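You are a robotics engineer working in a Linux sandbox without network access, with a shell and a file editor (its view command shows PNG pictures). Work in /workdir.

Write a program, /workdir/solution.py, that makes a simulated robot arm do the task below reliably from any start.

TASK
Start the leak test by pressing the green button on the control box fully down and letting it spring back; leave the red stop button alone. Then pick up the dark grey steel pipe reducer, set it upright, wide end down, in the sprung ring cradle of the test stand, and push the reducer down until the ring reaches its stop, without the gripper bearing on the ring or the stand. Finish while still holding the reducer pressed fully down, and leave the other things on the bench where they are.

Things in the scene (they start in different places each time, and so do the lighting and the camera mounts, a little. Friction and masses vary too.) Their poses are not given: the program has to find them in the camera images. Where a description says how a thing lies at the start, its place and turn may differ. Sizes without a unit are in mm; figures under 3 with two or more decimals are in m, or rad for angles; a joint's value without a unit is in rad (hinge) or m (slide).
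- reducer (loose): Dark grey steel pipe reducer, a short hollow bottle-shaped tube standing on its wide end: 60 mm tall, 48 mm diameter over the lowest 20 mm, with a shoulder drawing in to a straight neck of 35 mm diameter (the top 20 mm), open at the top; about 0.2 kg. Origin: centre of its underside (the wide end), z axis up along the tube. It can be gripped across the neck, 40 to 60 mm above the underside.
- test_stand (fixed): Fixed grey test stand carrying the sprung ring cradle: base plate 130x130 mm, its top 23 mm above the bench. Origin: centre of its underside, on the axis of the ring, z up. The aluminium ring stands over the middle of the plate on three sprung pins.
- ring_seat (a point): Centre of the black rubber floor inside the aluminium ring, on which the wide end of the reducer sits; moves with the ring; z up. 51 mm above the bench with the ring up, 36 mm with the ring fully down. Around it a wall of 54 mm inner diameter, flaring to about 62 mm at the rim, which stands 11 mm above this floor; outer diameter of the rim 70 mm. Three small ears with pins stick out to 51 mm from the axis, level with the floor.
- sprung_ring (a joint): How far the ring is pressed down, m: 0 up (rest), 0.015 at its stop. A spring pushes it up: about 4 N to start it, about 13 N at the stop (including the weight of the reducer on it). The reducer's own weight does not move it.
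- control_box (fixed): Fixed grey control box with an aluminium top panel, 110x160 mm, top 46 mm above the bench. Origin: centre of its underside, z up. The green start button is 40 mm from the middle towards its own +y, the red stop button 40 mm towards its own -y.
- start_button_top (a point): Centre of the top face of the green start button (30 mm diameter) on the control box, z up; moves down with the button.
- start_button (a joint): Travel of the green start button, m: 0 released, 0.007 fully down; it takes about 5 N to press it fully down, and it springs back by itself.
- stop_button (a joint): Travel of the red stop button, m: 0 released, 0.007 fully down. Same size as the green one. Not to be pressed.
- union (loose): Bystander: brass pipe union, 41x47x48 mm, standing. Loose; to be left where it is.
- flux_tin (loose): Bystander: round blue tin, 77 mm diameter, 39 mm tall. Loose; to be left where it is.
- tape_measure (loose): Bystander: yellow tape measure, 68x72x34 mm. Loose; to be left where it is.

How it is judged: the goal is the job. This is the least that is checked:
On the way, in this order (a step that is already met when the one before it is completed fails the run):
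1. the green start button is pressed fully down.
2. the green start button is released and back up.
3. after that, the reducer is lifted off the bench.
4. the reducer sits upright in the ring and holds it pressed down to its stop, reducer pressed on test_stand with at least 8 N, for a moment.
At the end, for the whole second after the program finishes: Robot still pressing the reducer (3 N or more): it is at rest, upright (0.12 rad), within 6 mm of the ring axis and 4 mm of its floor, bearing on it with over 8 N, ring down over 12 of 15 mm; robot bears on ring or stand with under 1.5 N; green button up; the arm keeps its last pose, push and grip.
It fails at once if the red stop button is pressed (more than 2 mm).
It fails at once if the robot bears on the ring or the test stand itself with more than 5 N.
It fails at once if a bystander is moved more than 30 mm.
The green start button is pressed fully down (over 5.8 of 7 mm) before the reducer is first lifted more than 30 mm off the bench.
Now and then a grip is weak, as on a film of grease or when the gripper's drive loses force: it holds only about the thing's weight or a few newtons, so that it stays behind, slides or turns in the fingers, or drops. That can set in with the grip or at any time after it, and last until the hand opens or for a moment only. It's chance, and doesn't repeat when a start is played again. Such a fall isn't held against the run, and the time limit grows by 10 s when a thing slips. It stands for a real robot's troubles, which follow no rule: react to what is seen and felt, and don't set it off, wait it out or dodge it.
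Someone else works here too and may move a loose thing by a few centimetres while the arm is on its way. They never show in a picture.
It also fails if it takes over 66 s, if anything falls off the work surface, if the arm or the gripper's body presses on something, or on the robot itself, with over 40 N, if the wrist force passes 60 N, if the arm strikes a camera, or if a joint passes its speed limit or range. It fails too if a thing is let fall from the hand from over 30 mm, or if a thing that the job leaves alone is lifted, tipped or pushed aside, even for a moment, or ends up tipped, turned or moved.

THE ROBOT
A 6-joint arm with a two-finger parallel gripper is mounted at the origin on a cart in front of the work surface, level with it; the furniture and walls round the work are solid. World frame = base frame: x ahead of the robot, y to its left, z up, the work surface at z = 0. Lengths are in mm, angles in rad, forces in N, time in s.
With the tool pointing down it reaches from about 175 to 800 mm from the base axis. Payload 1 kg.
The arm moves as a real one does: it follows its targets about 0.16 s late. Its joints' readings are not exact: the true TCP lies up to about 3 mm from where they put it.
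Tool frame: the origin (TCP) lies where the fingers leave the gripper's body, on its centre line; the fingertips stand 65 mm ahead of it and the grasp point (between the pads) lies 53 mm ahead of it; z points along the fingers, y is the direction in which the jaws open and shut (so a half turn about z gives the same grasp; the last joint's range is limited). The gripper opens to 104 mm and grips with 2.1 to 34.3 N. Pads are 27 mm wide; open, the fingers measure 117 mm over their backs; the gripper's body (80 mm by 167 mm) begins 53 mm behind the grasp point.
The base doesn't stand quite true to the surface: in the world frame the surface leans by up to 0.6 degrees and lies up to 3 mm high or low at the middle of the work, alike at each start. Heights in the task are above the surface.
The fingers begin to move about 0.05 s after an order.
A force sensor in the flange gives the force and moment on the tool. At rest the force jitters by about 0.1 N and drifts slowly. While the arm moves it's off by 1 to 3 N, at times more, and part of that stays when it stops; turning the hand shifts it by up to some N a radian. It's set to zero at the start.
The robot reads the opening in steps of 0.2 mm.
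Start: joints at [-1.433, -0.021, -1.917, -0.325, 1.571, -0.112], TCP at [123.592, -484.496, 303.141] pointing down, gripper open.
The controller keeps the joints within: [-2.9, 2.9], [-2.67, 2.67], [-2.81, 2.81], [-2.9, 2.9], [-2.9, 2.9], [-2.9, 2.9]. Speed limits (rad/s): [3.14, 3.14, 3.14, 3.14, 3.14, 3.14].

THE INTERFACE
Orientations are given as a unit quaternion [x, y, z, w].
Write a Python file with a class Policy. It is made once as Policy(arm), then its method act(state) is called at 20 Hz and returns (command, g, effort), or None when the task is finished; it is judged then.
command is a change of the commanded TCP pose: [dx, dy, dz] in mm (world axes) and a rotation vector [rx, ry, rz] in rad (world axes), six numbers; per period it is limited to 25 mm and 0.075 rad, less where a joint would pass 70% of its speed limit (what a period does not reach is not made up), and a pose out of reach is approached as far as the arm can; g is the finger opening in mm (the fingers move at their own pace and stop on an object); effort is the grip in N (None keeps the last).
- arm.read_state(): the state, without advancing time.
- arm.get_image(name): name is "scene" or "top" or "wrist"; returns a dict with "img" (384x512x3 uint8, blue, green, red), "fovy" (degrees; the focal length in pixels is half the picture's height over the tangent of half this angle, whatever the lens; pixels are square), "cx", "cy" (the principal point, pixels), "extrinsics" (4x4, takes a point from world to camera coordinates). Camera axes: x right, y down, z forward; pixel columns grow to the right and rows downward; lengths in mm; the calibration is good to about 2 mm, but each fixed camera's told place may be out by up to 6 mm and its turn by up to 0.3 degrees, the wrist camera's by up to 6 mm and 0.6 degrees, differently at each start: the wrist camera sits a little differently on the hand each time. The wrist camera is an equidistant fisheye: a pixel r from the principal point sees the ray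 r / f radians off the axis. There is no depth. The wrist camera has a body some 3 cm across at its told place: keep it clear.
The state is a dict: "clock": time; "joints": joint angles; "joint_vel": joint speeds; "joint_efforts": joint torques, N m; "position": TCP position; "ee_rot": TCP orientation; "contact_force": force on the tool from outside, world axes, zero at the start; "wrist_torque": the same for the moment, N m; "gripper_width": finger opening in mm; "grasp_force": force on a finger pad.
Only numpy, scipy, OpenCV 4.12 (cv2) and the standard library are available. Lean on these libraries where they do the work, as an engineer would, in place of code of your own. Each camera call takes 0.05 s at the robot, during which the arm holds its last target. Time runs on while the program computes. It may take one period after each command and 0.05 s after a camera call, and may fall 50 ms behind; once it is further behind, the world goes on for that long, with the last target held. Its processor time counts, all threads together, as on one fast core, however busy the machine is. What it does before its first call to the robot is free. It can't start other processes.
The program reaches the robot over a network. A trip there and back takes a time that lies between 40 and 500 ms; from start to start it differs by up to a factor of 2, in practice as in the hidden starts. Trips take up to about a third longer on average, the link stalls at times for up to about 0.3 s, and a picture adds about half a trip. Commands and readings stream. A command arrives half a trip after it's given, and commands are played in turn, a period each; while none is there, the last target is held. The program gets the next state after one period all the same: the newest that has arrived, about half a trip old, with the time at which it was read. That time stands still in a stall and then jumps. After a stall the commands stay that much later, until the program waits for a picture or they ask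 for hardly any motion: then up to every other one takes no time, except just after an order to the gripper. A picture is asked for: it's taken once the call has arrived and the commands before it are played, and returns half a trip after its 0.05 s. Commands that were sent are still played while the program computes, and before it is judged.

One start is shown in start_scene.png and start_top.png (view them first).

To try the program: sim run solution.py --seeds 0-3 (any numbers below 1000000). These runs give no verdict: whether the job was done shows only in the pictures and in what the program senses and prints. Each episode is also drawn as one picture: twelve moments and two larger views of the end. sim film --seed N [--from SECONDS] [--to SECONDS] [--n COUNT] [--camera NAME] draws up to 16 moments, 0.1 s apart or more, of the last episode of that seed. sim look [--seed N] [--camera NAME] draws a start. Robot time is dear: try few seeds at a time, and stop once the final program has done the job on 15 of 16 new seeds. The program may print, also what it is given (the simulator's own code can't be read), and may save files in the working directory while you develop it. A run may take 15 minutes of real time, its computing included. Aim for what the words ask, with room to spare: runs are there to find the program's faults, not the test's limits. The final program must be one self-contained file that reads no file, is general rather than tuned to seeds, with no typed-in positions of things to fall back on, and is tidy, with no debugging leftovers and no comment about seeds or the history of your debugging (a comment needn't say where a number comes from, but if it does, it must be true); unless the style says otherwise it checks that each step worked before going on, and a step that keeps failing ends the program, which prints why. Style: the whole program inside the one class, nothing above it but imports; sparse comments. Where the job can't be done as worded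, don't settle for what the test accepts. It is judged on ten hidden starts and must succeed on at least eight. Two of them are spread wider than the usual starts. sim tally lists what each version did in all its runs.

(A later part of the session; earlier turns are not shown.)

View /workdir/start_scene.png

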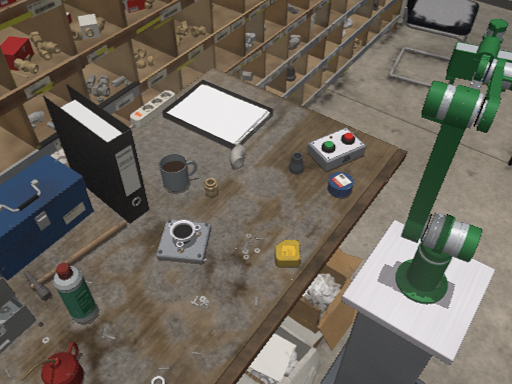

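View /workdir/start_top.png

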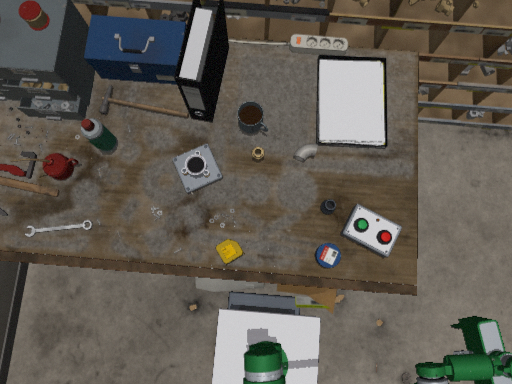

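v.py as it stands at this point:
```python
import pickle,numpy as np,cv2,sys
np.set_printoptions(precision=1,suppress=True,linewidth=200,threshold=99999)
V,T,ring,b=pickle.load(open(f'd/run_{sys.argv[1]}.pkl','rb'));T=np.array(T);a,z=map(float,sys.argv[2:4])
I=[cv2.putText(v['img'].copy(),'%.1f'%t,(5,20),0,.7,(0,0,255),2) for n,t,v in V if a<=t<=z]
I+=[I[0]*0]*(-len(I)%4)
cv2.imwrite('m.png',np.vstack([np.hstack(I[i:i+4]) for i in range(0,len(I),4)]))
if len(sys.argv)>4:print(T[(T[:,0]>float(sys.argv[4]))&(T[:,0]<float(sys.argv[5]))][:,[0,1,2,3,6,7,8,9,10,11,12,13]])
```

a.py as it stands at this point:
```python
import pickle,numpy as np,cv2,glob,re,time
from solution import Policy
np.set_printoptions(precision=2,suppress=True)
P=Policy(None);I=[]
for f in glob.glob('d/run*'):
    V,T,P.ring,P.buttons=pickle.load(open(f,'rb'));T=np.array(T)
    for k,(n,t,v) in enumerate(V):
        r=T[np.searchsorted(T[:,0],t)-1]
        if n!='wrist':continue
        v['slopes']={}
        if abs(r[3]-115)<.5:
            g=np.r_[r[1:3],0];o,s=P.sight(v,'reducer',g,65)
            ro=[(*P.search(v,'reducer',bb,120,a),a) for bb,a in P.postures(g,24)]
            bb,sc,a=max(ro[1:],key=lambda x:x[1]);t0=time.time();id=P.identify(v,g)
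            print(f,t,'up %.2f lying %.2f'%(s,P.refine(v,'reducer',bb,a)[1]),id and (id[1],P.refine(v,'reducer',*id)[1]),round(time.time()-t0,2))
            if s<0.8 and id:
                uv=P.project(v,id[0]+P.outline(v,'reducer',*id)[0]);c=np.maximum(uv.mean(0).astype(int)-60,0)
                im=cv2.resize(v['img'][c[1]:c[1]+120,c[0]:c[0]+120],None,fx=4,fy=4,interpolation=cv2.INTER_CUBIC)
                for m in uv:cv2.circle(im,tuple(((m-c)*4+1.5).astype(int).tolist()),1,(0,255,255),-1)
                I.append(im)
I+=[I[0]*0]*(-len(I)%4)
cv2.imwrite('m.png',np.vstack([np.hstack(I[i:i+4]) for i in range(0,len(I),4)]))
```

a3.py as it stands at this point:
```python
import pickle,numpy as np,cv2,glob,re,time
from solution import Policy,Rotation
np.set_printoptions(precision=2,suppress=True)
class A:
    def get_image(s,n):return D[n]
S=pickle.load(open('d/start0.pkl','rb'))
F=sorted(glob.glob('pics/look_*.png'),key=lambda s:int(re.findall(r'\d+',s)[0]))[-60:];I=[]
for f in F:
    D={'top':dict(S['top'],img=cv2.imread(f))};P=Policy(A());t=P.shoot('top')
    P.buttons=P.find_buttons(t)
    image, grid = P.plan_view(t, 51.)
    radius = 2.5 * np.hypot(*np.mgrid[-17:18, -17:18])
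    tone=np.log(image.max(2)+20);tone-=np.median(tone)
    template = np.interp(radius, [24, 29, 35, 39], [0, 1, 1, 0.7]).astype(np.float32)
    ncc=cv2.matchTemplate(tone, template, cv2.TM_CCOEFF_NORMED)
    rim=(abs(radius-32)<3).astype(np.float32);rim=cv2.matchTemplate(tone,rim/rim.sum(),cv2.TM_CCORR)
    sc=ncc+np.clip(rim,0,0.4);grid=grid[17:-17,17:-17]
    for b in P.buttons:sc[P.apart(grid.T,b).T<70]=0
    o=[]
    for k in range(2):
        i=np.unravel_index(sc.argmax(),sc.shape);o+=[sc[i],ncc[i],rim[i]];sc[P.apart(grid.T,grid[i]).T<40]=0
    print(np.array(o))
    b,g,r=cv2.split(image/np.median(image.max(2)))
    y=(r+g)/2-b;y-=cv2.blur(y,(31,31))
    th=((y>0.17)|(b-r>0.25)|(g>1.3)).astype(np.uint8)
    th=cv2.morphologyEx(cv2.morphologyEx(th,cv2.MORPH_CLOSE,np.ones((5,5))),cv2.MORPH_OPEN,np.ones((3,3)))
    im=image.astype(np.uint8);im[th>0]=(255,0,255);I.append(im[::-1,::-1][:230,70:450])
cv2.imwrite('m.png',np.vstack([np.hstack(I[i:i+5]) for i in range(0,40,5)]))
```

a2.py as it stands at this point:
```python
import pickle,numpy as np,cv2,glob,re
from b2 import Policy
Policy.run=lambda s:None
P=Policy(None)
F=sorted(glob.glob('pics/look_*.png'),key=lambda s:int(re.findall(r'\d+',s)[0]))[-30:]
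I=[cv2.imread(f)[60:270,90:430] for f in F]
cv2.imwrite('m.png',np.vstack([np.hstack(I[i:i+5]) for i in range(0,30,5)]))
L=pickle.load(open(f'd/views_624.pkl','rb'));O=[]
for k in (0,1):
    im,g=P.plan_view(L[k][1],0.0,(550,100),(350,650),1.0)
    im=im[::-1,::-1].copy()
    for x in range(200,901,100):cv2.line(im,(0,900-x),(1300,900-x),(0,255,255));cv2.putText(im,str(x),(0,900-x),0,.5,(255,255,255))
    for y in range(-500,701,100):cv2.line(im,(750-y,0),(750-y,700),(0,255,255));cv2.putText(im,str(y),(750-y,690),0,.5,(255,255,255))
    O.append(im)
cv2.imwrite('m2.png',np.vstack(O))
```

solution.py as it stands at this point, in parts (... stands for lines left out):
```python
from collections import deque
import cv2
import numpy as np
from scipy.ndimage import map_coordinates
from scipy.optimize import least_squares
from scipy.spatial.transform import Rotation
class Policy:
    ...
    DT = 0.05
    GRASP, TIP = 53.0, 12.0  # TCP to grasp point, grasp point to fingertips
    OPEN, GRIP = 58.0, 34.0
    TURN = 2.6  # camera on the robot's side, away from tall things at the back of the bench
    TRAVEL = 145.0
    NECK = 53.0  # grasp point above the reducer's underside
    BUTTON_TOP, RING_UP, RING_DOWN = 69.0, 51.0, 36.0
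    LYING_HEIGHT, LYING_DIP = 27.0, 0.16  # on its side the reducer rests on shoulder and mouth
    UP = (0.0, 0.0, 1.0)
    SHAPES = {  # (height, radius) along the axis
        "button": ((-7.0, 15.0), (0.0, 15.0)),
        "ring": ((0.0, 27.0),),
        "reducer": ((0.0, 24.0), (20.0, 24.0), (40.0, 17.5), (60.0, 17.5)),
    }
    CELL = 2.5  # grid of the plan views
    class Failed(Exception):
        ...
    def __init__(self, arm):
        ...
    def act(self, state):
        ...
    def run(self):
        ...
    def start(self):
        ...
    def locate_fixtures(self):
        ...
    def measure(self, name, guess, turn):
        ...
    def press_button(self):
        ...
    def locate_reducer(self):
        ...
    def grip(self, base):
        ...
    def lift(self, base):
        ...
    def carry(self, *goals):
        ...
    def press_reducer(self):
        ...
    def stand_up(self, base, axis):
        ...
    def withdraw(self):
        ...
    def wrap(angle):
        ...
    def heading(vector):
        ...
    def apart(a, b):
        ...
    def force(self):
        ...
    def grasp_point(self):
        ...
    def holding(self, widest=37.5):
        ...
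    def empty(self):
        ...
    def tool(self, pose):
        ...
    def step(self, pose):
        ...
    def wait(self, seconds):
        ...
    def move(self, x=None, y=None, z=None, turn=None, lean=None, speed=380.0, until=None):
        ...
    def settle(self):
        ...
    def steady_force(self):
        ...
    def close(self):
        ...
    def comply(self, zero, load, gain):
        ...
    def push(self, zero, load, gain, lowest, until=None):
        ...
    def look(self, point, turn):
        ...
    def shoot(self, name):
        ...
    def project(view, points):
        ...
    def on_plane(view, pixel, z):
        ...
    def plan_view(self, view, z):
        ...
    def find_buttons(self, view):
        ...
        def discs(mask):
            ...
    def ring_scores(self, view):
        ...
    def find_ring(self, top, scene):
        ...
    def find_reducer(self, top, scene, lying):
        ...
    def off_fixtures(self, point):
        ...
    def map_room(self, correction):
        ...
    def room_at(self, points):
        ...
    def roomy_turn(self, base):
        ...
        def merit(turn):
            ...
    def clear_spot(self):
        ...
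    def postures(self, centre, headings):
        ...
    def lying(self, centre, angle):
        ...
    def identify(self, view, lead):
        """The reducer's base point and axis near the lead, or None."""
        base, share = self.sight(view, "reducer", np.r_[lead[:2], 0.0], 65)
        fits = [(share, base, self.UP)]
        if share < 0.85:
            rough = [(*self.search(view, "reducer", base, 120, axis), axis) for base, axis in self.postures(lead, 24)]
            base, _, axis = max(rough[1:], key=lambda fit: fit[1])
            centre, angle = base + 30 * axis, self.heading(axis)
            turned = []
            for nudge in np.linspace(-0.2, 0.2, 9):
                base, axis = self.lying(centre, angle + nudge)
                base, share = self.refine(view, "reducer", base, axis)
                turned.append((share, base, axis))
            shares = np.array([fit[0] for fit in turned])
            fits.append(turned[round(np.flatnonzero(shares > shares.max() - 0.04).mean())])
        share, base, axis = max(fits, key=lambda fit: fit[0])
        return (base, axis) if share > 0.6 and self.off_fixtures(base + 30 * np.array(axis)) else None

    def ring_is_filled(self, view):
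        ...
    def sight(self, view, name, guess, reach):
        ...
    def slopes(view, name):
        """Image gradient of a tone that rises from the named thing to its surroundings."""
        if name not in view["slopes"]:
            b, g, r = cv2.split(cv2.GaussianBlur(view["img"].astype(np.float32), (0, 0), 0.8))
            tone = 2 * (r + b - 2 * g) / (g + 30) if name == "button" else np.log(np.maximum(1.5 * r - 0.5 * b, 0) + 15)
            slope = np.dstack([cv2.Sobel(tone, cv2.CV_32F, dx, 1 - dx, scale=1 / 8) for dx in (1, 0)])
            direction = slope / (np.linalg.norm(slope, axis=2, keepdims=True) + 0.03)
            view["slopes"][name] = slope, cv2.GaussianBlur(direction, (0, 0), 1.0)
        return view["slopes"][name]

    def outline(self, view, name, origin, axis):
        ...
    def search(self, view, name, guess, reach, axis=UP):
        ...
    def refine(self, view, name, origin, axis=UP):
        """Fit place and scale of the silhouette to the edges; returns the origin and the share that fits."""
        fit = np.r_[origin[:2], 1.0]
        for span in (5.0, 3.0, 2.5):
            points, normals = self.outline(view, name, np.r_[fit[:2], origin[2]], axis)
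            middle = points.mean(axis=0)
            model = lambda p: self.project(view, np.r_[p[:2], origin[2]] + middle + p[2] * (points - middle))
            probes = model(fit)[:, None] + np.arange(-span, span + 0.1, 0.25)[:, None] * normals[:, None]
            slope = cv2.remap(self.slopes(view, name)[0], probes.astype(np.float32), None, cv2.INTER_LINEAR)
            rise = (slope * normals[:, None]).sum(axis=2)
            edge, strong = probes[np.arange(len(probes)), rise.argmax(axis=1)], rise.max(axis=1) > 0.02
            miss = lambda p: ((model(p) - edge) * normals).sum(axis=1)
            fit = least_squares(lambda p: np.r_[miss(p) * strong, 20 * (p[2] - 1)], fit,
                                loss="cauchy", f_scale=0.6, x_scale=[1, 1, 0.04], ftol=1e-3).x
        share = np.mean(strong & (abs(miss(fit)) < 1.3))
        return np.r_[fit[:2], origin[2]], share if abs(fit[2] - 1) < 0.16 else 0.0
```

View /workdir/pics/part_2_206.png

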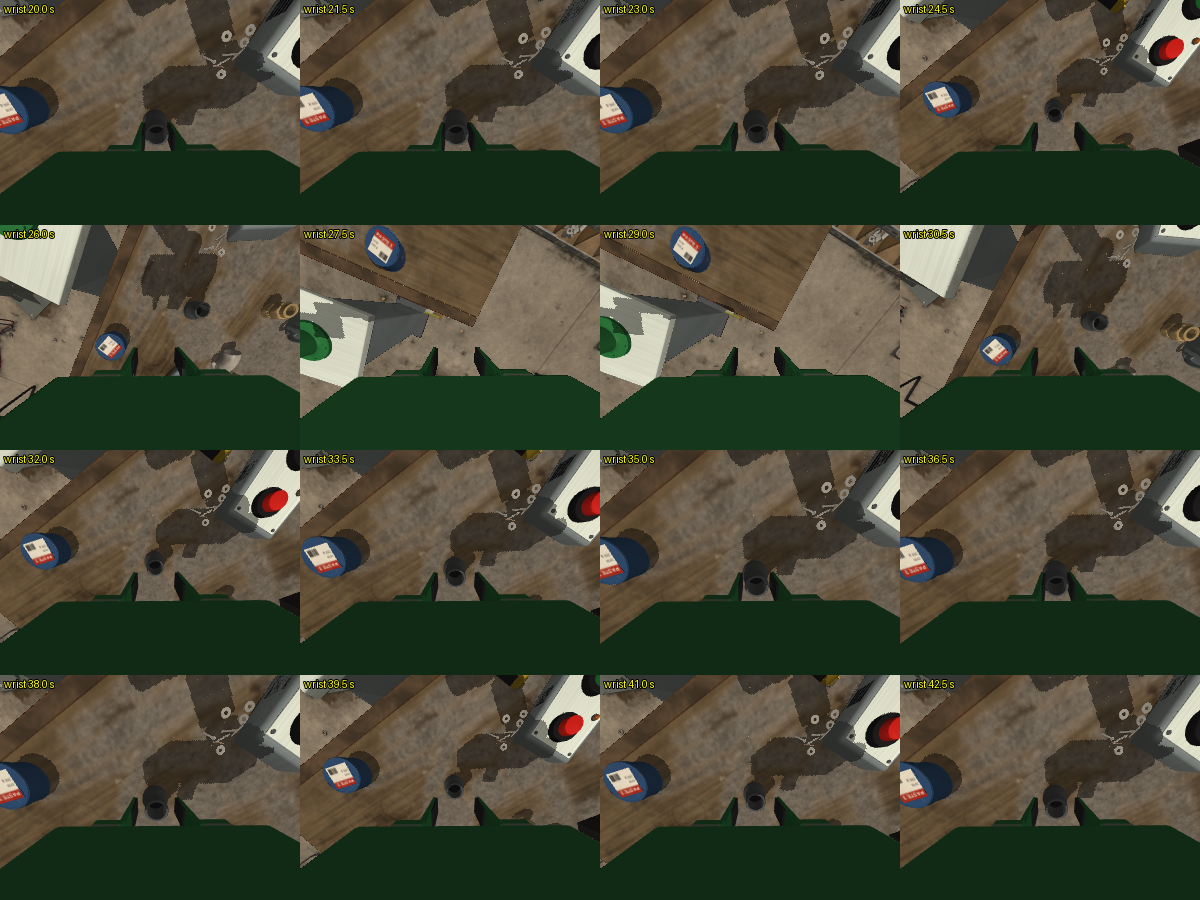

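```bash
cd /workdir; cat solution.py hook.txt > dev.py; sim run dev.py --seeds 206 | grep -v 'steady' | tee o.txt; n=$(grep -o 'log .*' o.txt | cut -c5-); python3 v.py $n 14 45
```

View /workdir/m.png

```text
seed 206: ran (60.29 s, 0.28 s of it while the program computed)
  peaks (forces smoothed over 0.04 s; joint_speed as a share of its limit): {'wrist_N': 25.46, 'joint_speed': 0.41}; upsets: ['reducer was moved 22 mm at 6.4 s']
  printed:
    3.0 sight [ 585.  -224.1   51. ] 1.00 @[ 575.1 -234.4  139.5]
    5.4 sight [ 582.7 -223.7   51. ] 0.91 @[ 591.5 -232.2  135.7]
    7.9 sight [437.9 293.3  69. ] 0.91 @[444.1 289.6 154.1]
    7.9 locate_fixtures None @[444.1 289.6 154.1] shift [ 0.  -1.6 -0.4] lag 0.23
    12.1 push True @[438.6 293.3  71. ] dF [-6.4 -4.2 10.5]
    14.5 press_button None @[438.5 293.4 116. ]
    16.1 sight [476.1   2.1   0. ] 0.98 @[487.6 -21.7 115.4]
    16.1 identify [476.1   2.1   0. ] 0.00 0.00 1.00 @[487.6 -21.7 115.4]
    17.6 sight [474.7   3.1   0. ] 0.73 @[476.6   1.2  84. ]
    The grip on the neck is not sound.
    20.2 grip False @[476.7   2.2  53.1]
    22.5 sight [474.4   3.1   0. ] 0.77 @[485.4  -3.5 115.5]
    22.5 identify [474.4   3.1   0. ] 0.00 0.00 1.00 @[485.4  -3.5 115.5]
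    24.0 sight [474.7   3.1   0. ] 0.73 @[475.    3.2  84.1]
    26.6 grip True @[475.    3.3  53. ]
    26.6 sight [474.5   2.7   0. ] 0.53 @[475.    3.3  53. ]
    27.4 sight [473.6   2.4   8. ] 0.47 @[473.7   3.5  60.2]
    28.3 lift True @[475.2   3.1 108.3]
    29.7 carry True @[ 582.9 -225.   140.2]
    34.5 push True @[ 585.2 -225.3   97.1] dF [-9.6  4.  19.1]
    The reducer is not held square on the stop.
    38.4 press_reducer False @[ 581.2 -223.1  105.4] cmd [-4.5  0.6] off [-2.4  1.9 16.4] w 34.3
    40.3 ring_is_filled True @[ 589.9 -232.7  136.3]
    43.8 grip True @[ 583.9 -225.4  103.8]
    47.1 push False @[ 585.  -225.    78.4] dF [-1.   2.1  6.6]
    The reducer is not held square on the stop.
    48.2 press_reducer False @[ 585.2 -225.2   79.8] cmd [0. 0.] off [ 1.5 -0.2 -9.2] w 34.3
    50.1 ring_is_filled True @[ 589.7 -232.6  136. ]
    53.6 grip True @[ 583.9 -225.7  103.8]
    57.1 push True @[ 587.  -226.8   88.5] dF [-9.9  4.7 19.5]
    58.9 press_reducer True @[ 586.7 -226.7   88.6] cmd [-2.4  0.6] off [ 3.1 -1.7 -0.4] w 34.3
    Done: the reducer is held down on the stop.
    log 583_-225
seed 206 drawn, picture: /workdir/pics/film_30_206.png
1 run
```

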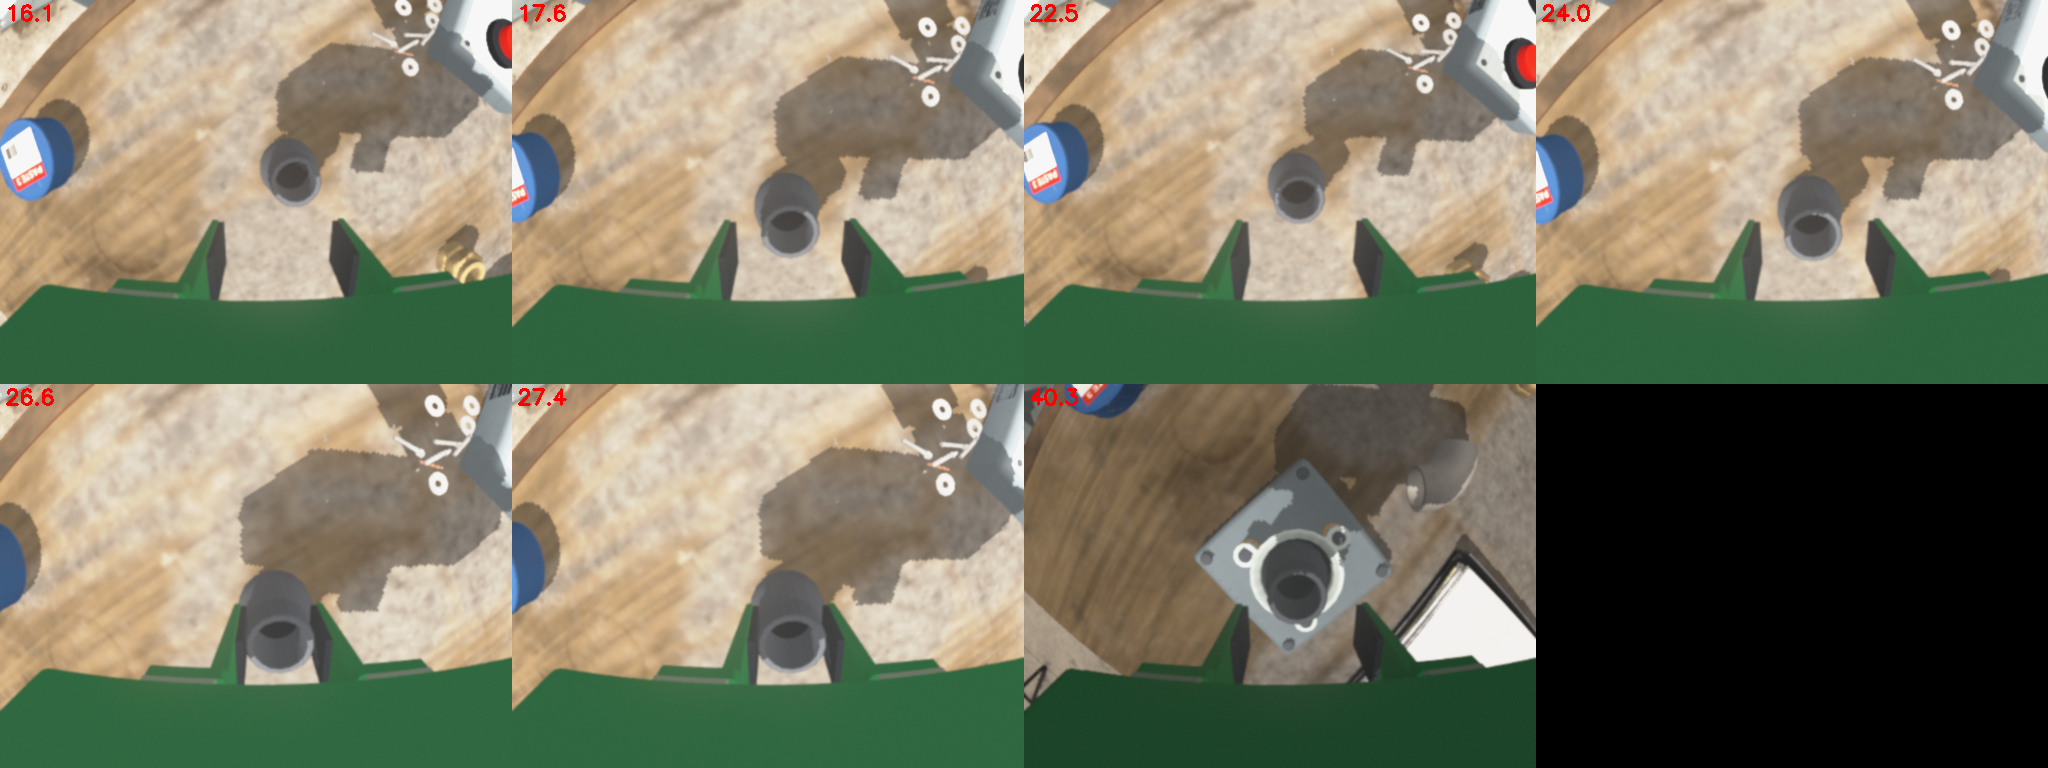

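```bash
cd /workdir; python3 v.py 583_-225 14 45 19.5 48 | awk '$NF+0<33 && $(NF-1)+0<36 && $(NF-1)+0>30' | awk 'NR%6==1' | head -20; cat > a.py <<'E'
import pickle,numpy as np,cv2,glob,re,time
src=open('solution.py').read()
np.set_printoptions(precision=2,suppress=True,linewidth=200)
C=[]
for f in glob.glob('d/run*'):
    V,T,ring,b=pickle.load(open(f,'rb'));T=np.array(T)
    for k,(n,t,v) in enumerate(V):
        r=T[np.searchsorted(T[:,0],t)-1]
        if n!='wrist' or t<14 or np.hypot(*(r[1:3]-ring[:2]))<50 or ('445_-294' in f and 23<t<32) or ('497_371' in f and 22<t<23):continue
        C.append(('look' if r[3]>100 else 'above' if r[3]>75 else 'held',v,np.r_[r[1:3],0 if r[3]>75 else max(0,r[8]-53.5)]))
for k,w in((0.5,0),(1.5,0),(3,0),(0.5,1),(1.5,1),(3,1),(5,1)):
    s=src.replace('np.log(np.maximum(1.5 * r - 0.5 * b, 0) + 15)',f'np.log(r+15)+{k}*(r-b)/(r+30)')
    if w:s=s.replace('rise.argmax(axis=1)]','(np.sqrt(np.maximum(rise,0))*np.exp(-0.5*(np.arange(-span, span + 0.1, 0.25)/span)**2)).argmax(axis=1)]')
    G={};exec(s,G);P=G['Policy'](None);R={'look':[],'above':[],'held':[],'false':[],'ly':[],'score':[]}
    for kind,v,g in C:
        v['slopes']={}
        o,sh=P.sight(v,'reducer',g,12 if kind=='held' else 65);R[kind].append(sh)
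        if kind=='look':
            R['score'].append(P.search(v,'reducer',g,65)[1])
            for d in((-70,80,0),(-110,-30,0)):
                q,sf=P.sight(v,'reducer',o+d,45);R['false'].append(sf)
            R['ly'].append(max(P.refine(v,'reducer',P.search(v,'reducer',bb,30,a)[0],a)[1] for bb,a in list(P.postures(o,6))[1:]))
    print(k,w,*[f'{n} {np.sort(R[n])[:3]} {np.mean(R[n]):.2f}' for n in('look','above','held','score')],*[f'{n} {np.sort(R[n])[-3:]}' for n in('false','ly')])
E
python3 a.py
```

```text
 [  20.   476.1    2.1   53.   476.7    2.2   53.1    0.8    1.9    2.1   34.6   34. ]
 [  20.3  476.1    2.1   53.   476.7    2.2   53.1    1.2    0.4    1.4   34.3   26.6]
 [  20.6  476.1    2.1   53.   476.7    2.2   53.1    1.2    0.4    1.4   34.3   26.5]
 [  26.4  474.4    3.1   53.   475.     3.3   53.     1.     1.     1.    34.3   34. ]
 [  27.   474.4    3.1   62.   475.     3.3   53.     0.2    0.8    1.8   34.3   34. ]
 [  27.3  474.4    3.1   62.   472.9    3.1   57.7    1.5   -0.3   -1.2   34.3   34. ]
 [  27.8  474.4    3.1   85.6  474.7    3.1   61.7    1.4    0.5   -1.7   34.3   34. ]
 [  28.1  474.4    3.1  138.5  474.7    3.1   82.8    1.9   -0.7   -2.1   34.3   34. ]
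 [  28.4  485.6  -20.2  145.   475.7    3.   132.9    0.1   -0.1   -1.2   34.3   34. ]
 [  28.7  525.7 -103.9  145.   486.2  -17.4  145.4   -0.4    2.    -0.6   34.3   34. ]
 [  29.   566.2 -188.5  145.   523.9  -95.5  146.    -0.2   -0.6    0.4   34.3   34. ]
 [  29.3  583.7 -225.   143.6  563.2 -182.3  146.2    2.    -0.5   -0.9   34.3   34. ]
 [  29.6  583.7 -225.   121.   582.3 -224.4  143.4    1.2   -0.8   -1.    34.3   34. ]
 [  29.9  583.7 -225.   121.   584.1 -225.3  123.7    2.    -0.1   -1.8   34.3   34. ]
 [  30.2  583.7 -225.   120.4  584.2 -225.3  121.3    1.3    0.4   -1.7   34.3   34. ]
 [  30.5  583.7 -225.   116.8  584.2 -225.1  120.4    1.1    0.4   -1.6   34.3   34. ]
 [  30.8  583.7 -225.   113.2  584.1 -225.   116.9    0.9   -0.1   -1.6   34.3   34. ]
 [  31.1  583.7 -225.   109.7  584.2 -224.9  113.4    1.3    0.5   -0.7   34.3   34. ]
 [  31.4  583.7 -225.   106.7  584.7 -225.1  111.2   -2.3    1.5    3.7   34.3   34. ]
 [  31.7  583.6 -225.   104.2  584.7 -225.1  107.9   -2.1    1.1    5.7   34.3   34. ]
0.5 0 look [0.66 0.73 0.77] 0.92 above [0.72 0.77 0.78] 0.89 held [0.23 0.45 0.45] 0.64 score [0.36 0.42 0.45] 0.58 false [0.38 0.38 0.42] ly [0.44 0.44 0.5 ]
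1.5 0 look [0.78 0.84 0.86] 0.96 above [0.88 0.88 0.89] 0.92 held [0.25 0.5  0.64] 0.66 score [0.42 0.46 0.48] 0.63 false [0.41 0.41 0.47] ly [0.44 0.45 0.47]
3 0 look [0.92 0.92 0.95] 0.98 above [0.89 0.91 0.91] 0.92 held [0.25 0.64 0.66] 0.68 score [0.49 0.5  0.51] 0.67 false [0.42 0.44 0.45] ly [0.45 0.47 0.48]
0.5 1 look [0.75 0.88 0.91] 0.98 above [0.98 0.98 1.  ] 1.00 held [0.41 0.53 0.62] 0.67 score [0.36 0.42 0.45] 0.58 false [0.53 0.58 0.58] ly [0.62 0.64 0.69]
1.5 1 look [0.92 0.94 0.95] 0.99 above [0.98 0.98 1.  ] 1.00 held [0.41 0.64 0.66] 0.68 score [0.42 0.46 0.48] 0.63 false [0.53 0.55 0.56] ly [0.62 0.67 0.7 ]
3 1 look [0.95 0.98 1.  ] 1.00 above [0.98 0.98 0.98] 1.00 held [0.39 0.67 0.67] 0.69 score [0.49 0.5  0.51] 0.67 false [0.58 0.58 0.58] ly [0.62 0.69 0.7 ]
5 1 look [0.97 1.   1.  ] 1.00 above [0.98 0.98 0.98] 1.00 held [0.41 0.44 0.67] 0.70 score [0.52 0.53 0.54] 0.70 false [0.69 0.7  0.73] ly [0.67 0.75 0.77]
```

```bash
cd /workdir; python3 - <<'E'
s=open('solution.py').read()
a=s.index("            tone = 2 * (r + b");b=s.index("            slope = np.dstack")
s=s[:a]+'''            if name == "button":
                tone = 2 * (r + b - 2 * g) / (g + 30)
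            else:  # the bench is warmer in colour than the steel, even in shadow
                tone = np.log(r + 15) + (3.0 if name == "reducer" else 0.5) * (r - b) / (r + 30)
'''+s[b:]
s=s.replace("if share > 0.6 and self.off","if share > 0.62 and self.off")
open('solution.py','w').write(s)
E
cat > a.py <<'E'
import pickle,numpy as np,cv2,glob,re,time
from solution import Policy
np.set_printoptions(precision=1,suppress=True)
class A:
    def get_image(s,n):return D[n]
for f in glob.glob('d/run*'):
    V,T,ring,b=pickle.load(open(f,'rb'));D={'top':V[0][2],'scene':V[1][2]};T=np.array(T)
    P=Policy(A());t,s=P.shoot('top'),P.shoot('scene');P.buttons=b;P.ring=ring
    g=T[(T[:,12]>33)&(T[:,12]<36)&(T[:,13]>30)][0,6:8]
    out=[np.round([P.apart(r,g) for r in P.find_reducer(t,s,False)])]
    for k,(n,tt,v) in enumerate(V):
        v['slopes']={};r=T[np.searchsorted(T[:,0],tt)-1]
        if n=='wrist' and abs(r[3]-136)<1 and P.apart(r[1:3],ring)<45 and k>2:out.append((int(tt),round(float(P.refine(v,'ring',ring)[1]),2)))
        if n=='wrist' and '445_-294' in f and 23<tt<32:i=P.identify(v,r[1:4]);out.append((i,P.refine(v,'reducer',*i)[1]))
        if n=='top' and k:V[k+1][2]['slopes']={};out.append(P.find_reducer(v,V[k+1][2],True))
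    print(f,*out)
S=pickle.load(open('d/start0.pkl','rb'))
F=sorted(glob.glob('pics/look_*.png'),key=lambda s:int(re.findall(r'\d+',s)[0]))[-60:];I=[]
for f in F:
    D={'top':dict(S['top'],img=cv2.imread(f))};P=Policy(A());t=P.shoot('top')
    P.buttons=P.find_buttons(t);P.ring=P.find_ring(t,t);r=P.find_reducer(t,t,False)
    row=[cv2.getRectSubPix(t['img'],(40,40),tuple(P.project(t,p).tolist())) for p in (P.buttons[0],P.ring,r[0])];I.append(np.hstack(row))
cv2.imwrite('m.png',cv2.resize(np.vstack([np.hstack(I[i:i+6]) for i in range(0,60,6)]),None,fx=2,fy=2))
E
python3 a.py
```

View /workdir/m.png

```text
d/run_487_178.pkl [8.] (7, 1.0)
d/run_440_229.pkl [28.] (7, 1.0)
d/run_630_339.pkl [7.] (7, 1.0)
d/run_583_-225.pkl [20.] (5, 0.91) (40, 0.72) (50, 0.7)
d/run_582_277.pkl [27.] (7, 0.92)
d/run_398_-353.pkl [7.] (4, 1.0)
d/run_497_371.pkl [36.] (8, 1.0)
d/run_418_-355.pkl [6.] (4, 1.0) (28, 0.72) (41, 0.7)
d/run_445_-294.pkl [6.] (4, 0.88) ((array([482.1,  23.2,  27. ]), array([-0.1,  1. , -0.2])), np.float64(1.0)) [array([477.2,  55.2,  22.2])] ((array([482.7,  22. ,  27. ]), array([-0.1,  1. , -0.2])), np.float64(1.0)) ((array([482.6,  22.1,  27. ]), array([-0.1,  1. , -0.2])), np.float64(0.984375))
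d/run_566_-320.pkl [5.] (4, 1.0)
d/run_520_-250.pkl [30.] (5, 1.0)
d/run_567_316.pkl [4.] (7, 0.98)
d/run_483_-239.pkl [9.] (5, 0.91)
d/run_667_223.pkl [5.] (7, 1.0) (27, 0.7)
```

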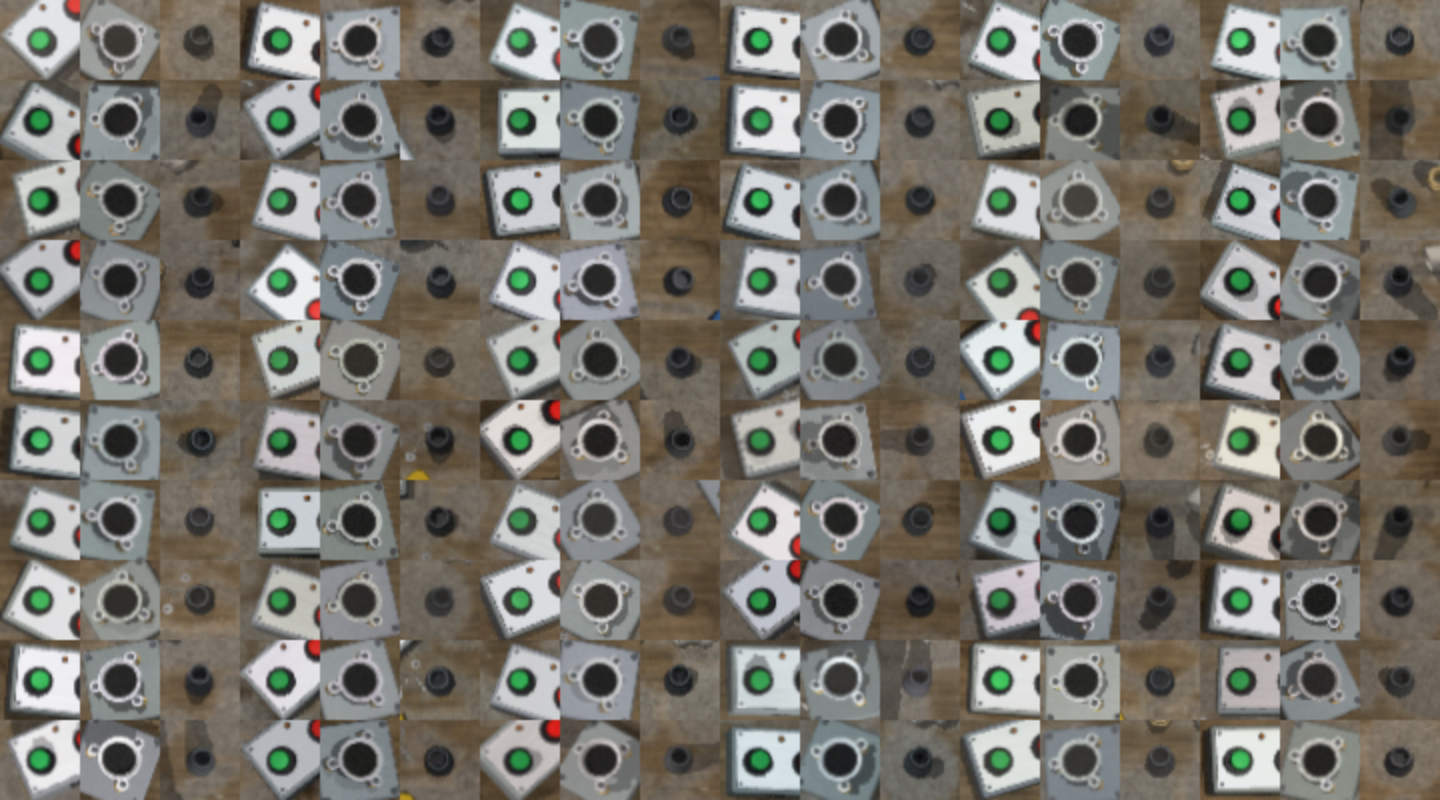

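```bash
cd /workdir; cat > a.py <<'E'
import pickle,numpy as np,cv2,glob,re,time
from solution import Policy
np.set_printoptions(precision=2,suppress=True)
class A:
    def get_image(s,n):return D[n]
S=pickle.load(open('d/start0.pkl','rb'));R={0:[],1:[],2:[]}
F=sorted(glob.glob('pics/look_*.png'),key=lambda s:int(re.findall(r'\d+',s)[0]))[-60:];I=[]
for f in F:
    D={'top':dict(S['top'],img=cv2.imread(f))};P=Policy(A());t=P.shoot('top')
    P.buttons=P.find_buttons(t);P.ring=P.find_ring(t,t);q=P.find_reducer(t,t,False)[0]
    image,grid=P.plan_view(t,30.);b,g,r=cv2.split(image)
    for k in R:
        tone=np.log(r+15)+k*(r-b)/(r+30)
        dark=cv2.GaussianBlur(tone,(0,0),12)-cv2.GaussianBlur(tone,(0,0),4)
        pk=(dark==cv2.dilate(dark,np.ones((11,11))))&(dark>0.05);o=np.argsort(-dark[pk])
        sp=[(s,d) for s,d in zip(grid[pk][o],dark[pk][o]) if 230<np.hypot(*s[:2])<770 and P.off_fixtures(s)]
        R[k].append(next((i,d) for i,(s,d) in enumerate(sp) if P.apart(s,q)<22))
for k in R:a=np.array(R[k]);print(k,np.sort(a[:,0])[-5:],np.sort(a[:,1])[:5])
E
python3 a.py
```

```text
0 [1. 1. 1. 1. 1.] [0.31 0.31 0.35 0.35 0.36]
1 [2. 2. 2. 3. 4.] [0.38 0.44 0.45 0.46 0.46]
2 [4. 5. 5. 5. 5.] [0.45 0.52 0.54 0.54 0.55]
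```

```bash
cd /workdir; md5sum solution.py; sim run solution.py --seeds 300-307
```

```text
49d686f3024c3ddce7b5d10097695771  solution.py
seed 300: ran (31.84 s)
  peaks (forces smoothed over 0.04 s; joint_speed as a share of its limit): {'wrist_N': 21.14, 'joint_speed': 0.42}; upsets: ['reducer was moved 15 mm at 5.9 s']
  printed:
    Done: the reducer is held down on the stop.
seed 301: ran (51.78 s)
  peaks (forces smoothed over 0.04 s; joint_speed as a share of its limit): {'wrist_N': 24.22, 'joint_speed': 0.41}; upsets: ['reducer was moved 23 mm at 2.5 s']
  printed:
    The grip on the neck is not sound.
    The reducer is not held square on the stop.
    Done: the reducer is held down on the stop.
seed 302: ran (34.42 s)
  peaks (forces smoothed over 0.04 s; joint_speed as a share of its limit): {'wrist_N': 20.57, 'joint_speed': 0.41}; upsets: ['reducer was moved 35 mm at 3.0 s']
  printed:
    Done: the reducer is held down on the stop.
seed 303: ran (44.83 s)
  peaks (forces smoothed over 0.04 s; joint_speed as a share of its limit): {'wrist_N': 27.42, 'joint_speed': 0.41}
  printed:
    The reducer is not held square on the stop.
    Done: the reducer is held down on the stop.
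seed 304: ran (31.79 s, 0.07 s of it while the program computed)
  peaks (forces smoothed over 0.04 s; joint_speed as a share of its limit): {'wrist_N': 23.62, 'joint_speed': 0.41}
  printed:
    Done: the reducer is held down on the stop.
seed 305: ran (32.19 s, 0.06 s of it while the program computed)
  peaks (forces smoothed over 0.04 s; joint_speed as a share of its limit): {'wrist_N': 23.5, 'joint_speed': 0.42}; upsets: ['reducer was moved 32 mm at 6.2 s']
  printed:
    Done: the reducer is held down on the stop.
seed 306: ran (40.83 s)
  peaks (forces smoothed over 0.04 s; joint_speed as a share of its limit): {'wrist_N': 22.12, 'joint_speed': 0.41}; upsets: ['reducer was moved 31 mm at 2.2 s']
  printed:
    The grip on the neck is not sound.
    Done: the reducer is held down on the stop.
seed 307: ran (32.32 s)
  peaks (forces smoothed over 0.04 s; joint_speed as a share of its limit): {'wrist_N': 23.36, 'joint_speed': 0.42}
  printed:
    Done: the reducer is held down on the stop.
seed 300 drawn, picture: /workdir/pics/film_38_300.png
seed 301 drawn, picture: /workdir/pics/film_38_301.png
seed 302 drawn, picture: /workdir/pics/film_38_302.png
seed 303 drawn, picture: /workdir/pics/film_38_303.png
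seed 304 drawn, picture: /workdir/pics/film_38_304.png
seed 305 drawn, picture: /workdir/pics/film_38_305.png
seed 306 drawn, picture: /workdir/pics/film_38_306.png
seed 307 drawn, picture: /workdir/pics/film_38_307.png
8 run
```

```bash
cd /workdir; sim run solution.py --seeds 308-315 | tee o2.txt | grep -v drawn; python3 -c "
import cv2,numpy as np,glob
I=[cv2.imread(glob.glob(f'pics/film_*_{i}.png')[0])[675:] for i in range(300,316)]
I=[np.hstack([i[150:330,220:400],cv2.resize(i[60:340,720:1160],(283,180))]) for i in I]
cv2.imwrite('m.png',np.vstack([np.hstack(I[i:i+4]) for i in range(0,16,4)]))"
```

View /workdir/m.png

```text
seed 308: ran (33.3 s, 0.08 s of it while the program computed)
  peaks (forces smoothed over 0.04 s; joint_speed as a share of its limit): {'wrist_N': 21.8, 'joint_speed': 0.41}; upsets: ['reducer was moved 21 mm at 2.2 s']
  printed:
    Done: the reducer is held down on the stop.
seed 309: ran (30.55 s, 0.06 s of it while the program computed)
  peaks (forces smoothed over 0.04 s; joint_speed as a share of its limit): {'wrist_N': 23.31, 'joint_speed': 0.41}
  printed:
    Done: the reducer is held down on the stop.
seed 310: ran (30.77 s)
  peaks (forces smoothed over 0.04 s; joint_speed as a share of its limit): {'wrist_N': 24.39, 'joint_speed': 0.41}
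  printed:
    Done: the reducer is held down on the stop.
seed 311: ran (32.1 s)
  peaks (forces smoothed over 0.04 s; joint_speed as a share of its limit): {'wrist_N': 23.03, 'joint_speed': 0.41}
  printed:
    Done: the reducer is held down on the stop.
seed 312: ran (31.15 s)
  peaks (forces smoothed over 0.04 s; joint_speed as a share of its limit): {'wrist_N': 23.47, 'joint_speed': 0.41}; upsets: ['reducer was moved 31 mm at 6.1 s']
  printed:
    Done: the reducer is held down on the stop.
seed 313: ran (31.71 s, 0.1 s of it while the program computed)
  peaks (forces smoothed over 0.04 s; joint_speed as a share of its limit): {'wrist_N': 21.63, 'joint_speed': 0.42}; upsets: ['reducer was moved 16 mm at 6.6 s']
  printed:
    Done: the reducer is held down on the stop.
seed 314: ran (31.9 s)
  peaks (forces smoothed over 0.04 s; joint_speed as a share of its limit): {'wrist_N': 22.88, 'joint_speed': 0.41}; upsets: ['reducer was moved 18 mm at 5.8 s']
  printed:
    Done: the reducer is held down on the stop.
seed 315: ran (43.78 s, 0.06 s of it while the program computed)
  peaks (forces smoothed over 0.04 s; joint_speed as a share of its limit): {'wrist_N': 26.44, 'joint_speed': 0.41}
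  printed:
    The reducer is not held square on the stop.
    Done: the reducer is held down on the stop.
8 run
```

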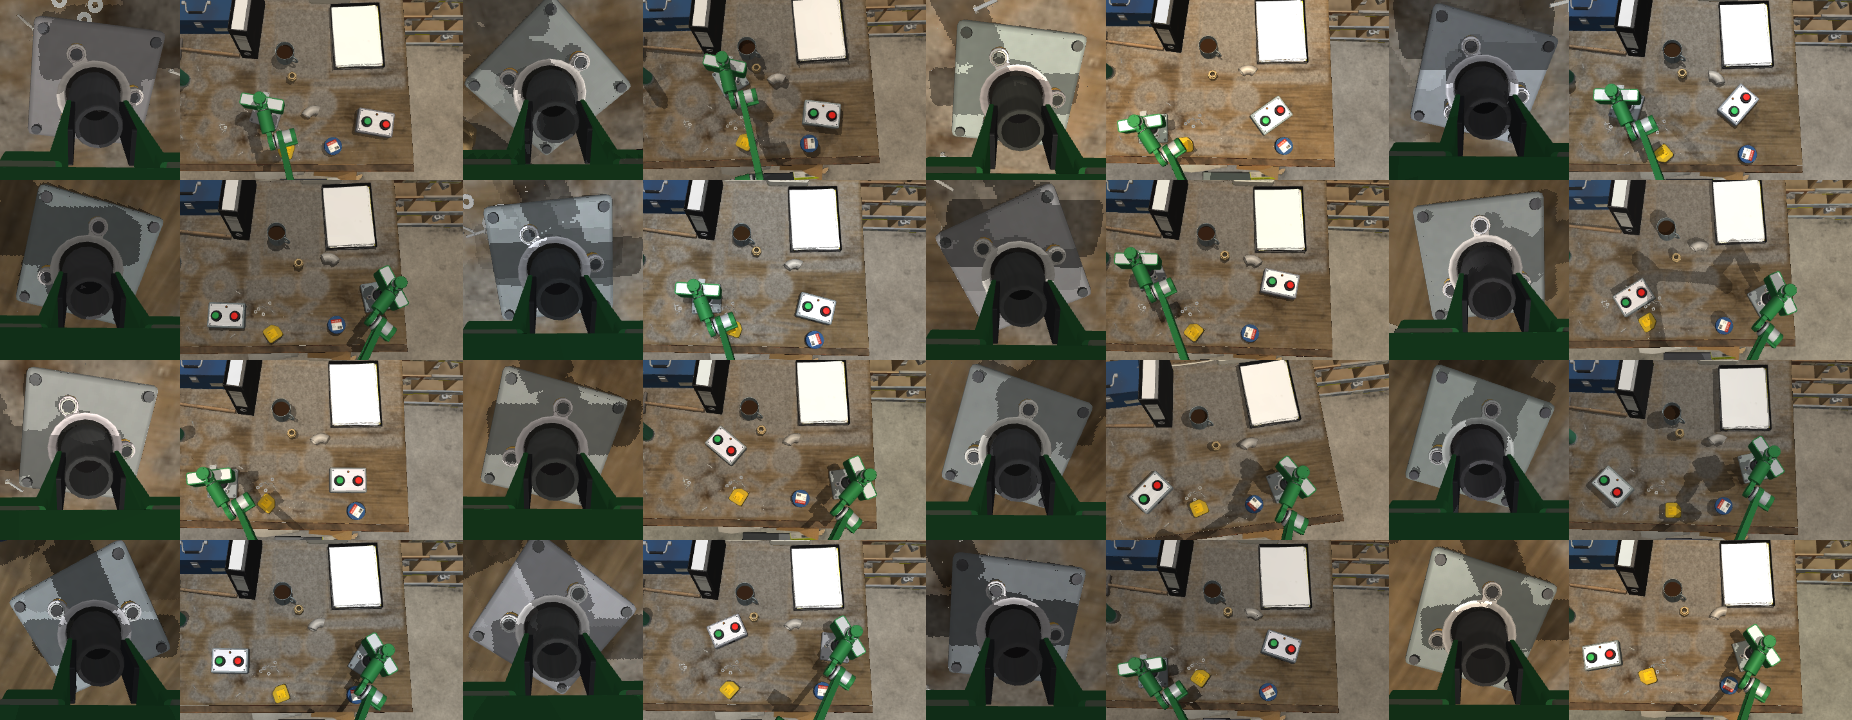

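```bash
cd /workdir; sim film --seed 301 --from 29 --to 40 --n 8 --camera wrist; sim film --seed 303 --from 22 --to 33 --n 8 --camera wrist; sim film --seed 315 --from 21.5 --to 32 --n 8 --camera wrist; python3 -c "
import cv2,numpy as np,glob
I=[cv2.imread(glob.glob(f'pics/part_*_{i}.png')[0]) for i in (301,303,315)]
R=[np.hstack([cv2.resize(i[225*(k//4)+70:225*(k//4)+170,300*(k%4)+110:300*(k%4)+210],(240,240),interpolation=cv2.INTER_CUBIC) for k in range(8)]) for i in I]
cv2.imwrite('m.png',cv2.convertScaleAbs(np.vstack(R),alpha=1.6))"; sim tally; md5sum solution.py
```

View /workdir/m.png

```text
picture: /workdir/pics/part_3_301.png
picture: /workdir/pics/part_4_303.png
picture: /workdir/pics/part_5_315.png
version 1, probe.py: 3 runs, on seeds 0-2; peak wrist force 0 N, highest fall 0 mm, largest shift of a thing to be left alone 0 mm
version 2, probe.py: 2 runs, on seeds 3-4; peak wrist force 1 N, highest fall 0 mm, largest shift of a thing to be left alone 0 mm
version 3, p2.py: 2 runs, on seeds 5-6; peak wrist force 25 N, highest fall 0 mm, largest shift of a thing to be left alone 0 mm
version 4, dev.py: 4 runs, on seeds 10-13; peak wrist force 28 N, highest fall 0 mm, largest shift of a thing to be left alone 0 mm
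version 5, devdrop.py: 3 runs, on seeds 14-16; peak wrist force 23 N, highest fall 69 mm, largest shift of a thing to be left alone 0 mm
version 6, devdrop.py: 3 runs, on seeds 113,117,129; peak wrist force 30 N, highest fall 1 mm, largest shift of a thing to be left alone 0 mm
version 7, dev.py: 4 runs, on seeds 20-22,117; peak wrist force 24 N, highest fall 0 mm, largest shift of a thing to be left alone 0 mm
version 8, solution.py: 8 runs, on seeds 200-207; peak wrist force 28 N, highest fall 0 mm, largest shift of a thing to be left alone 0 mm
version 9, dev.py: 1 runs, on seeds 206; peak wrist force 26 N, highest fall 0 mm, largest shift of a thing to be left alone 0 mm
version 10, solution.py as it stands: 16 runs, on seeds 300-315; peak wrist force 27 N, highest fall 0 mm, largest shift of a thing to be left alone 0 mm
49d686f3024c3ddce7b5d10097695771  solution.py
```

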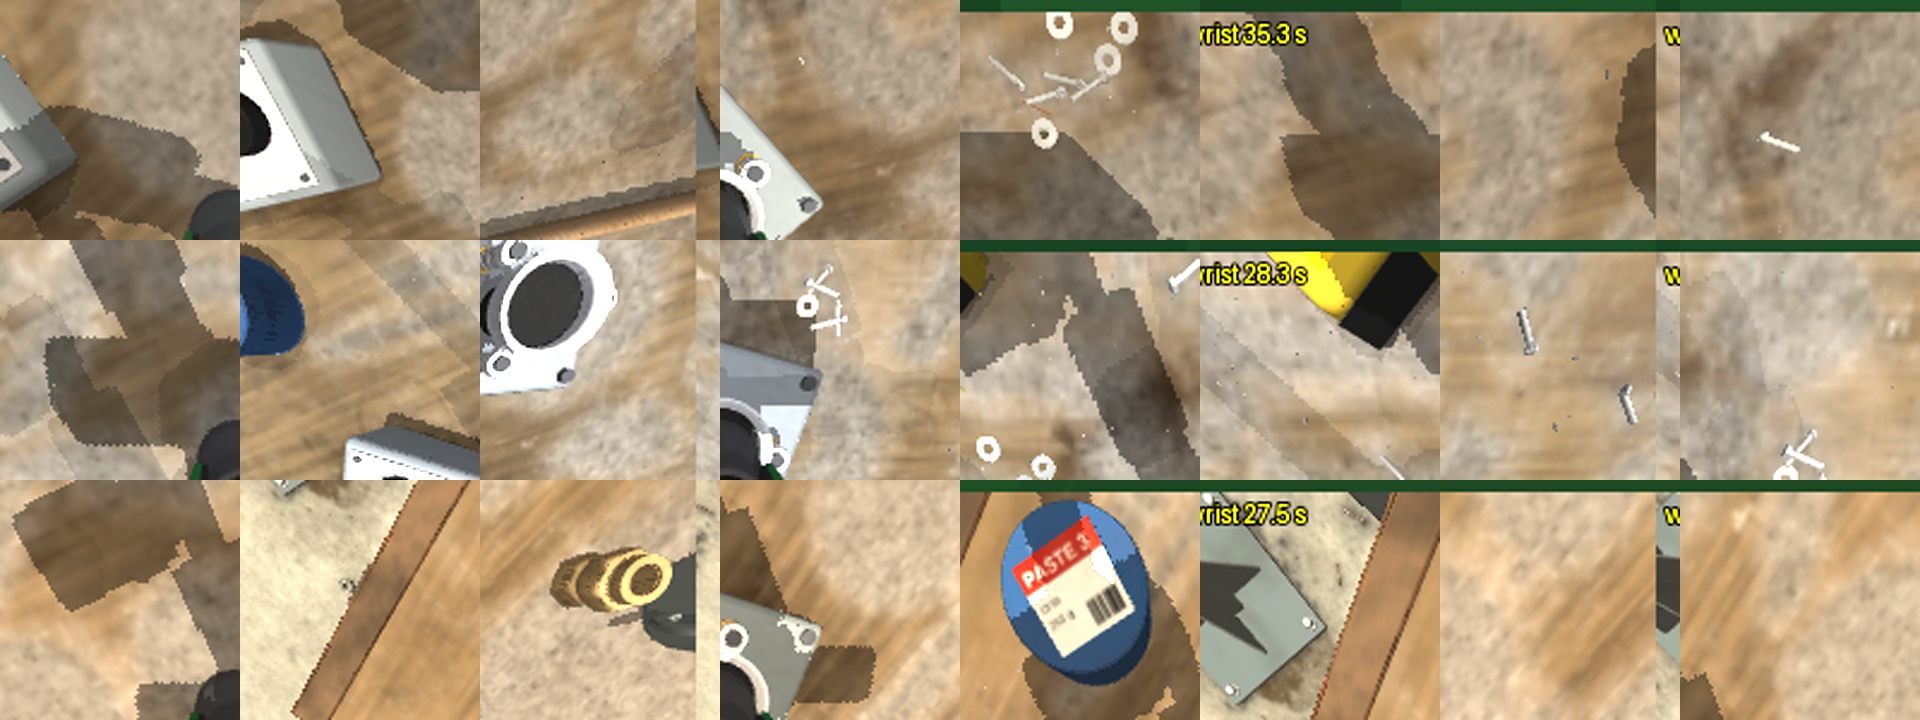

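```bash
cd /workdir; python3 -c "
import cv2,numpy as np,glob
I=[cv2.imread(glob.glob(f'pics/part_*_{i}.png')[0]) for i in (301,303,315)];print(I[0].shape)
R=[np.hstack([cv2.resize(i[300*(k//3)+110:300*(k//3)+220,400*(k%3)+155:400*(k%3)+265],(240,240),interpolation=cv2.INTER_CUBIC) for k in range(8)]) for i in I]
cv2.imwrite('m.png',cv2.convertScaleAbs(np.vstack(R),alpha=1.6))"
```

View /workdir/m.png

```text
(900, 1200, 3)
```

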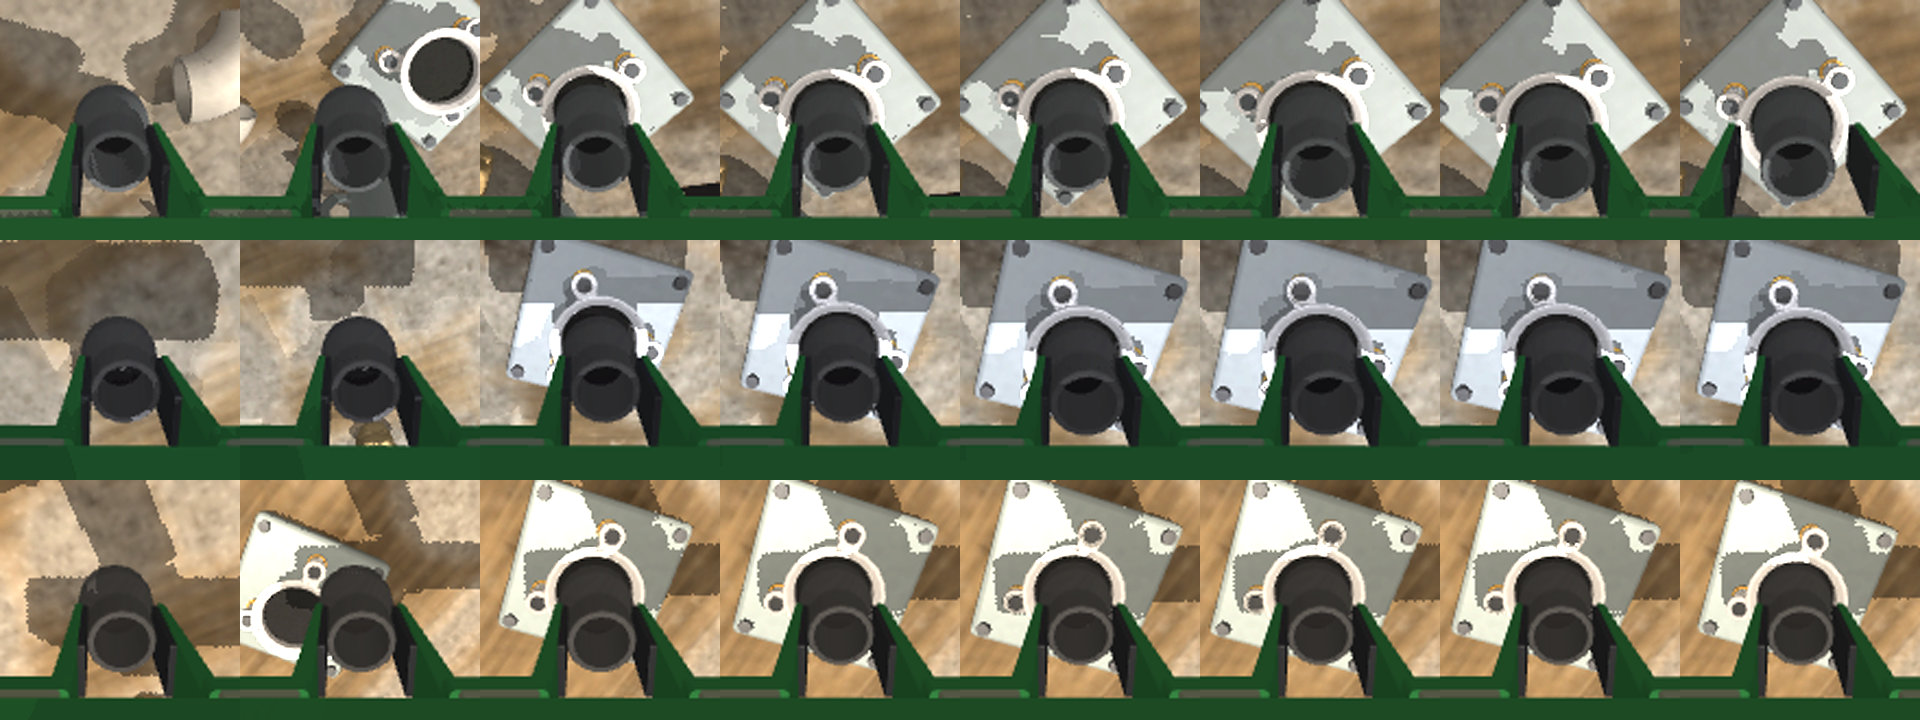

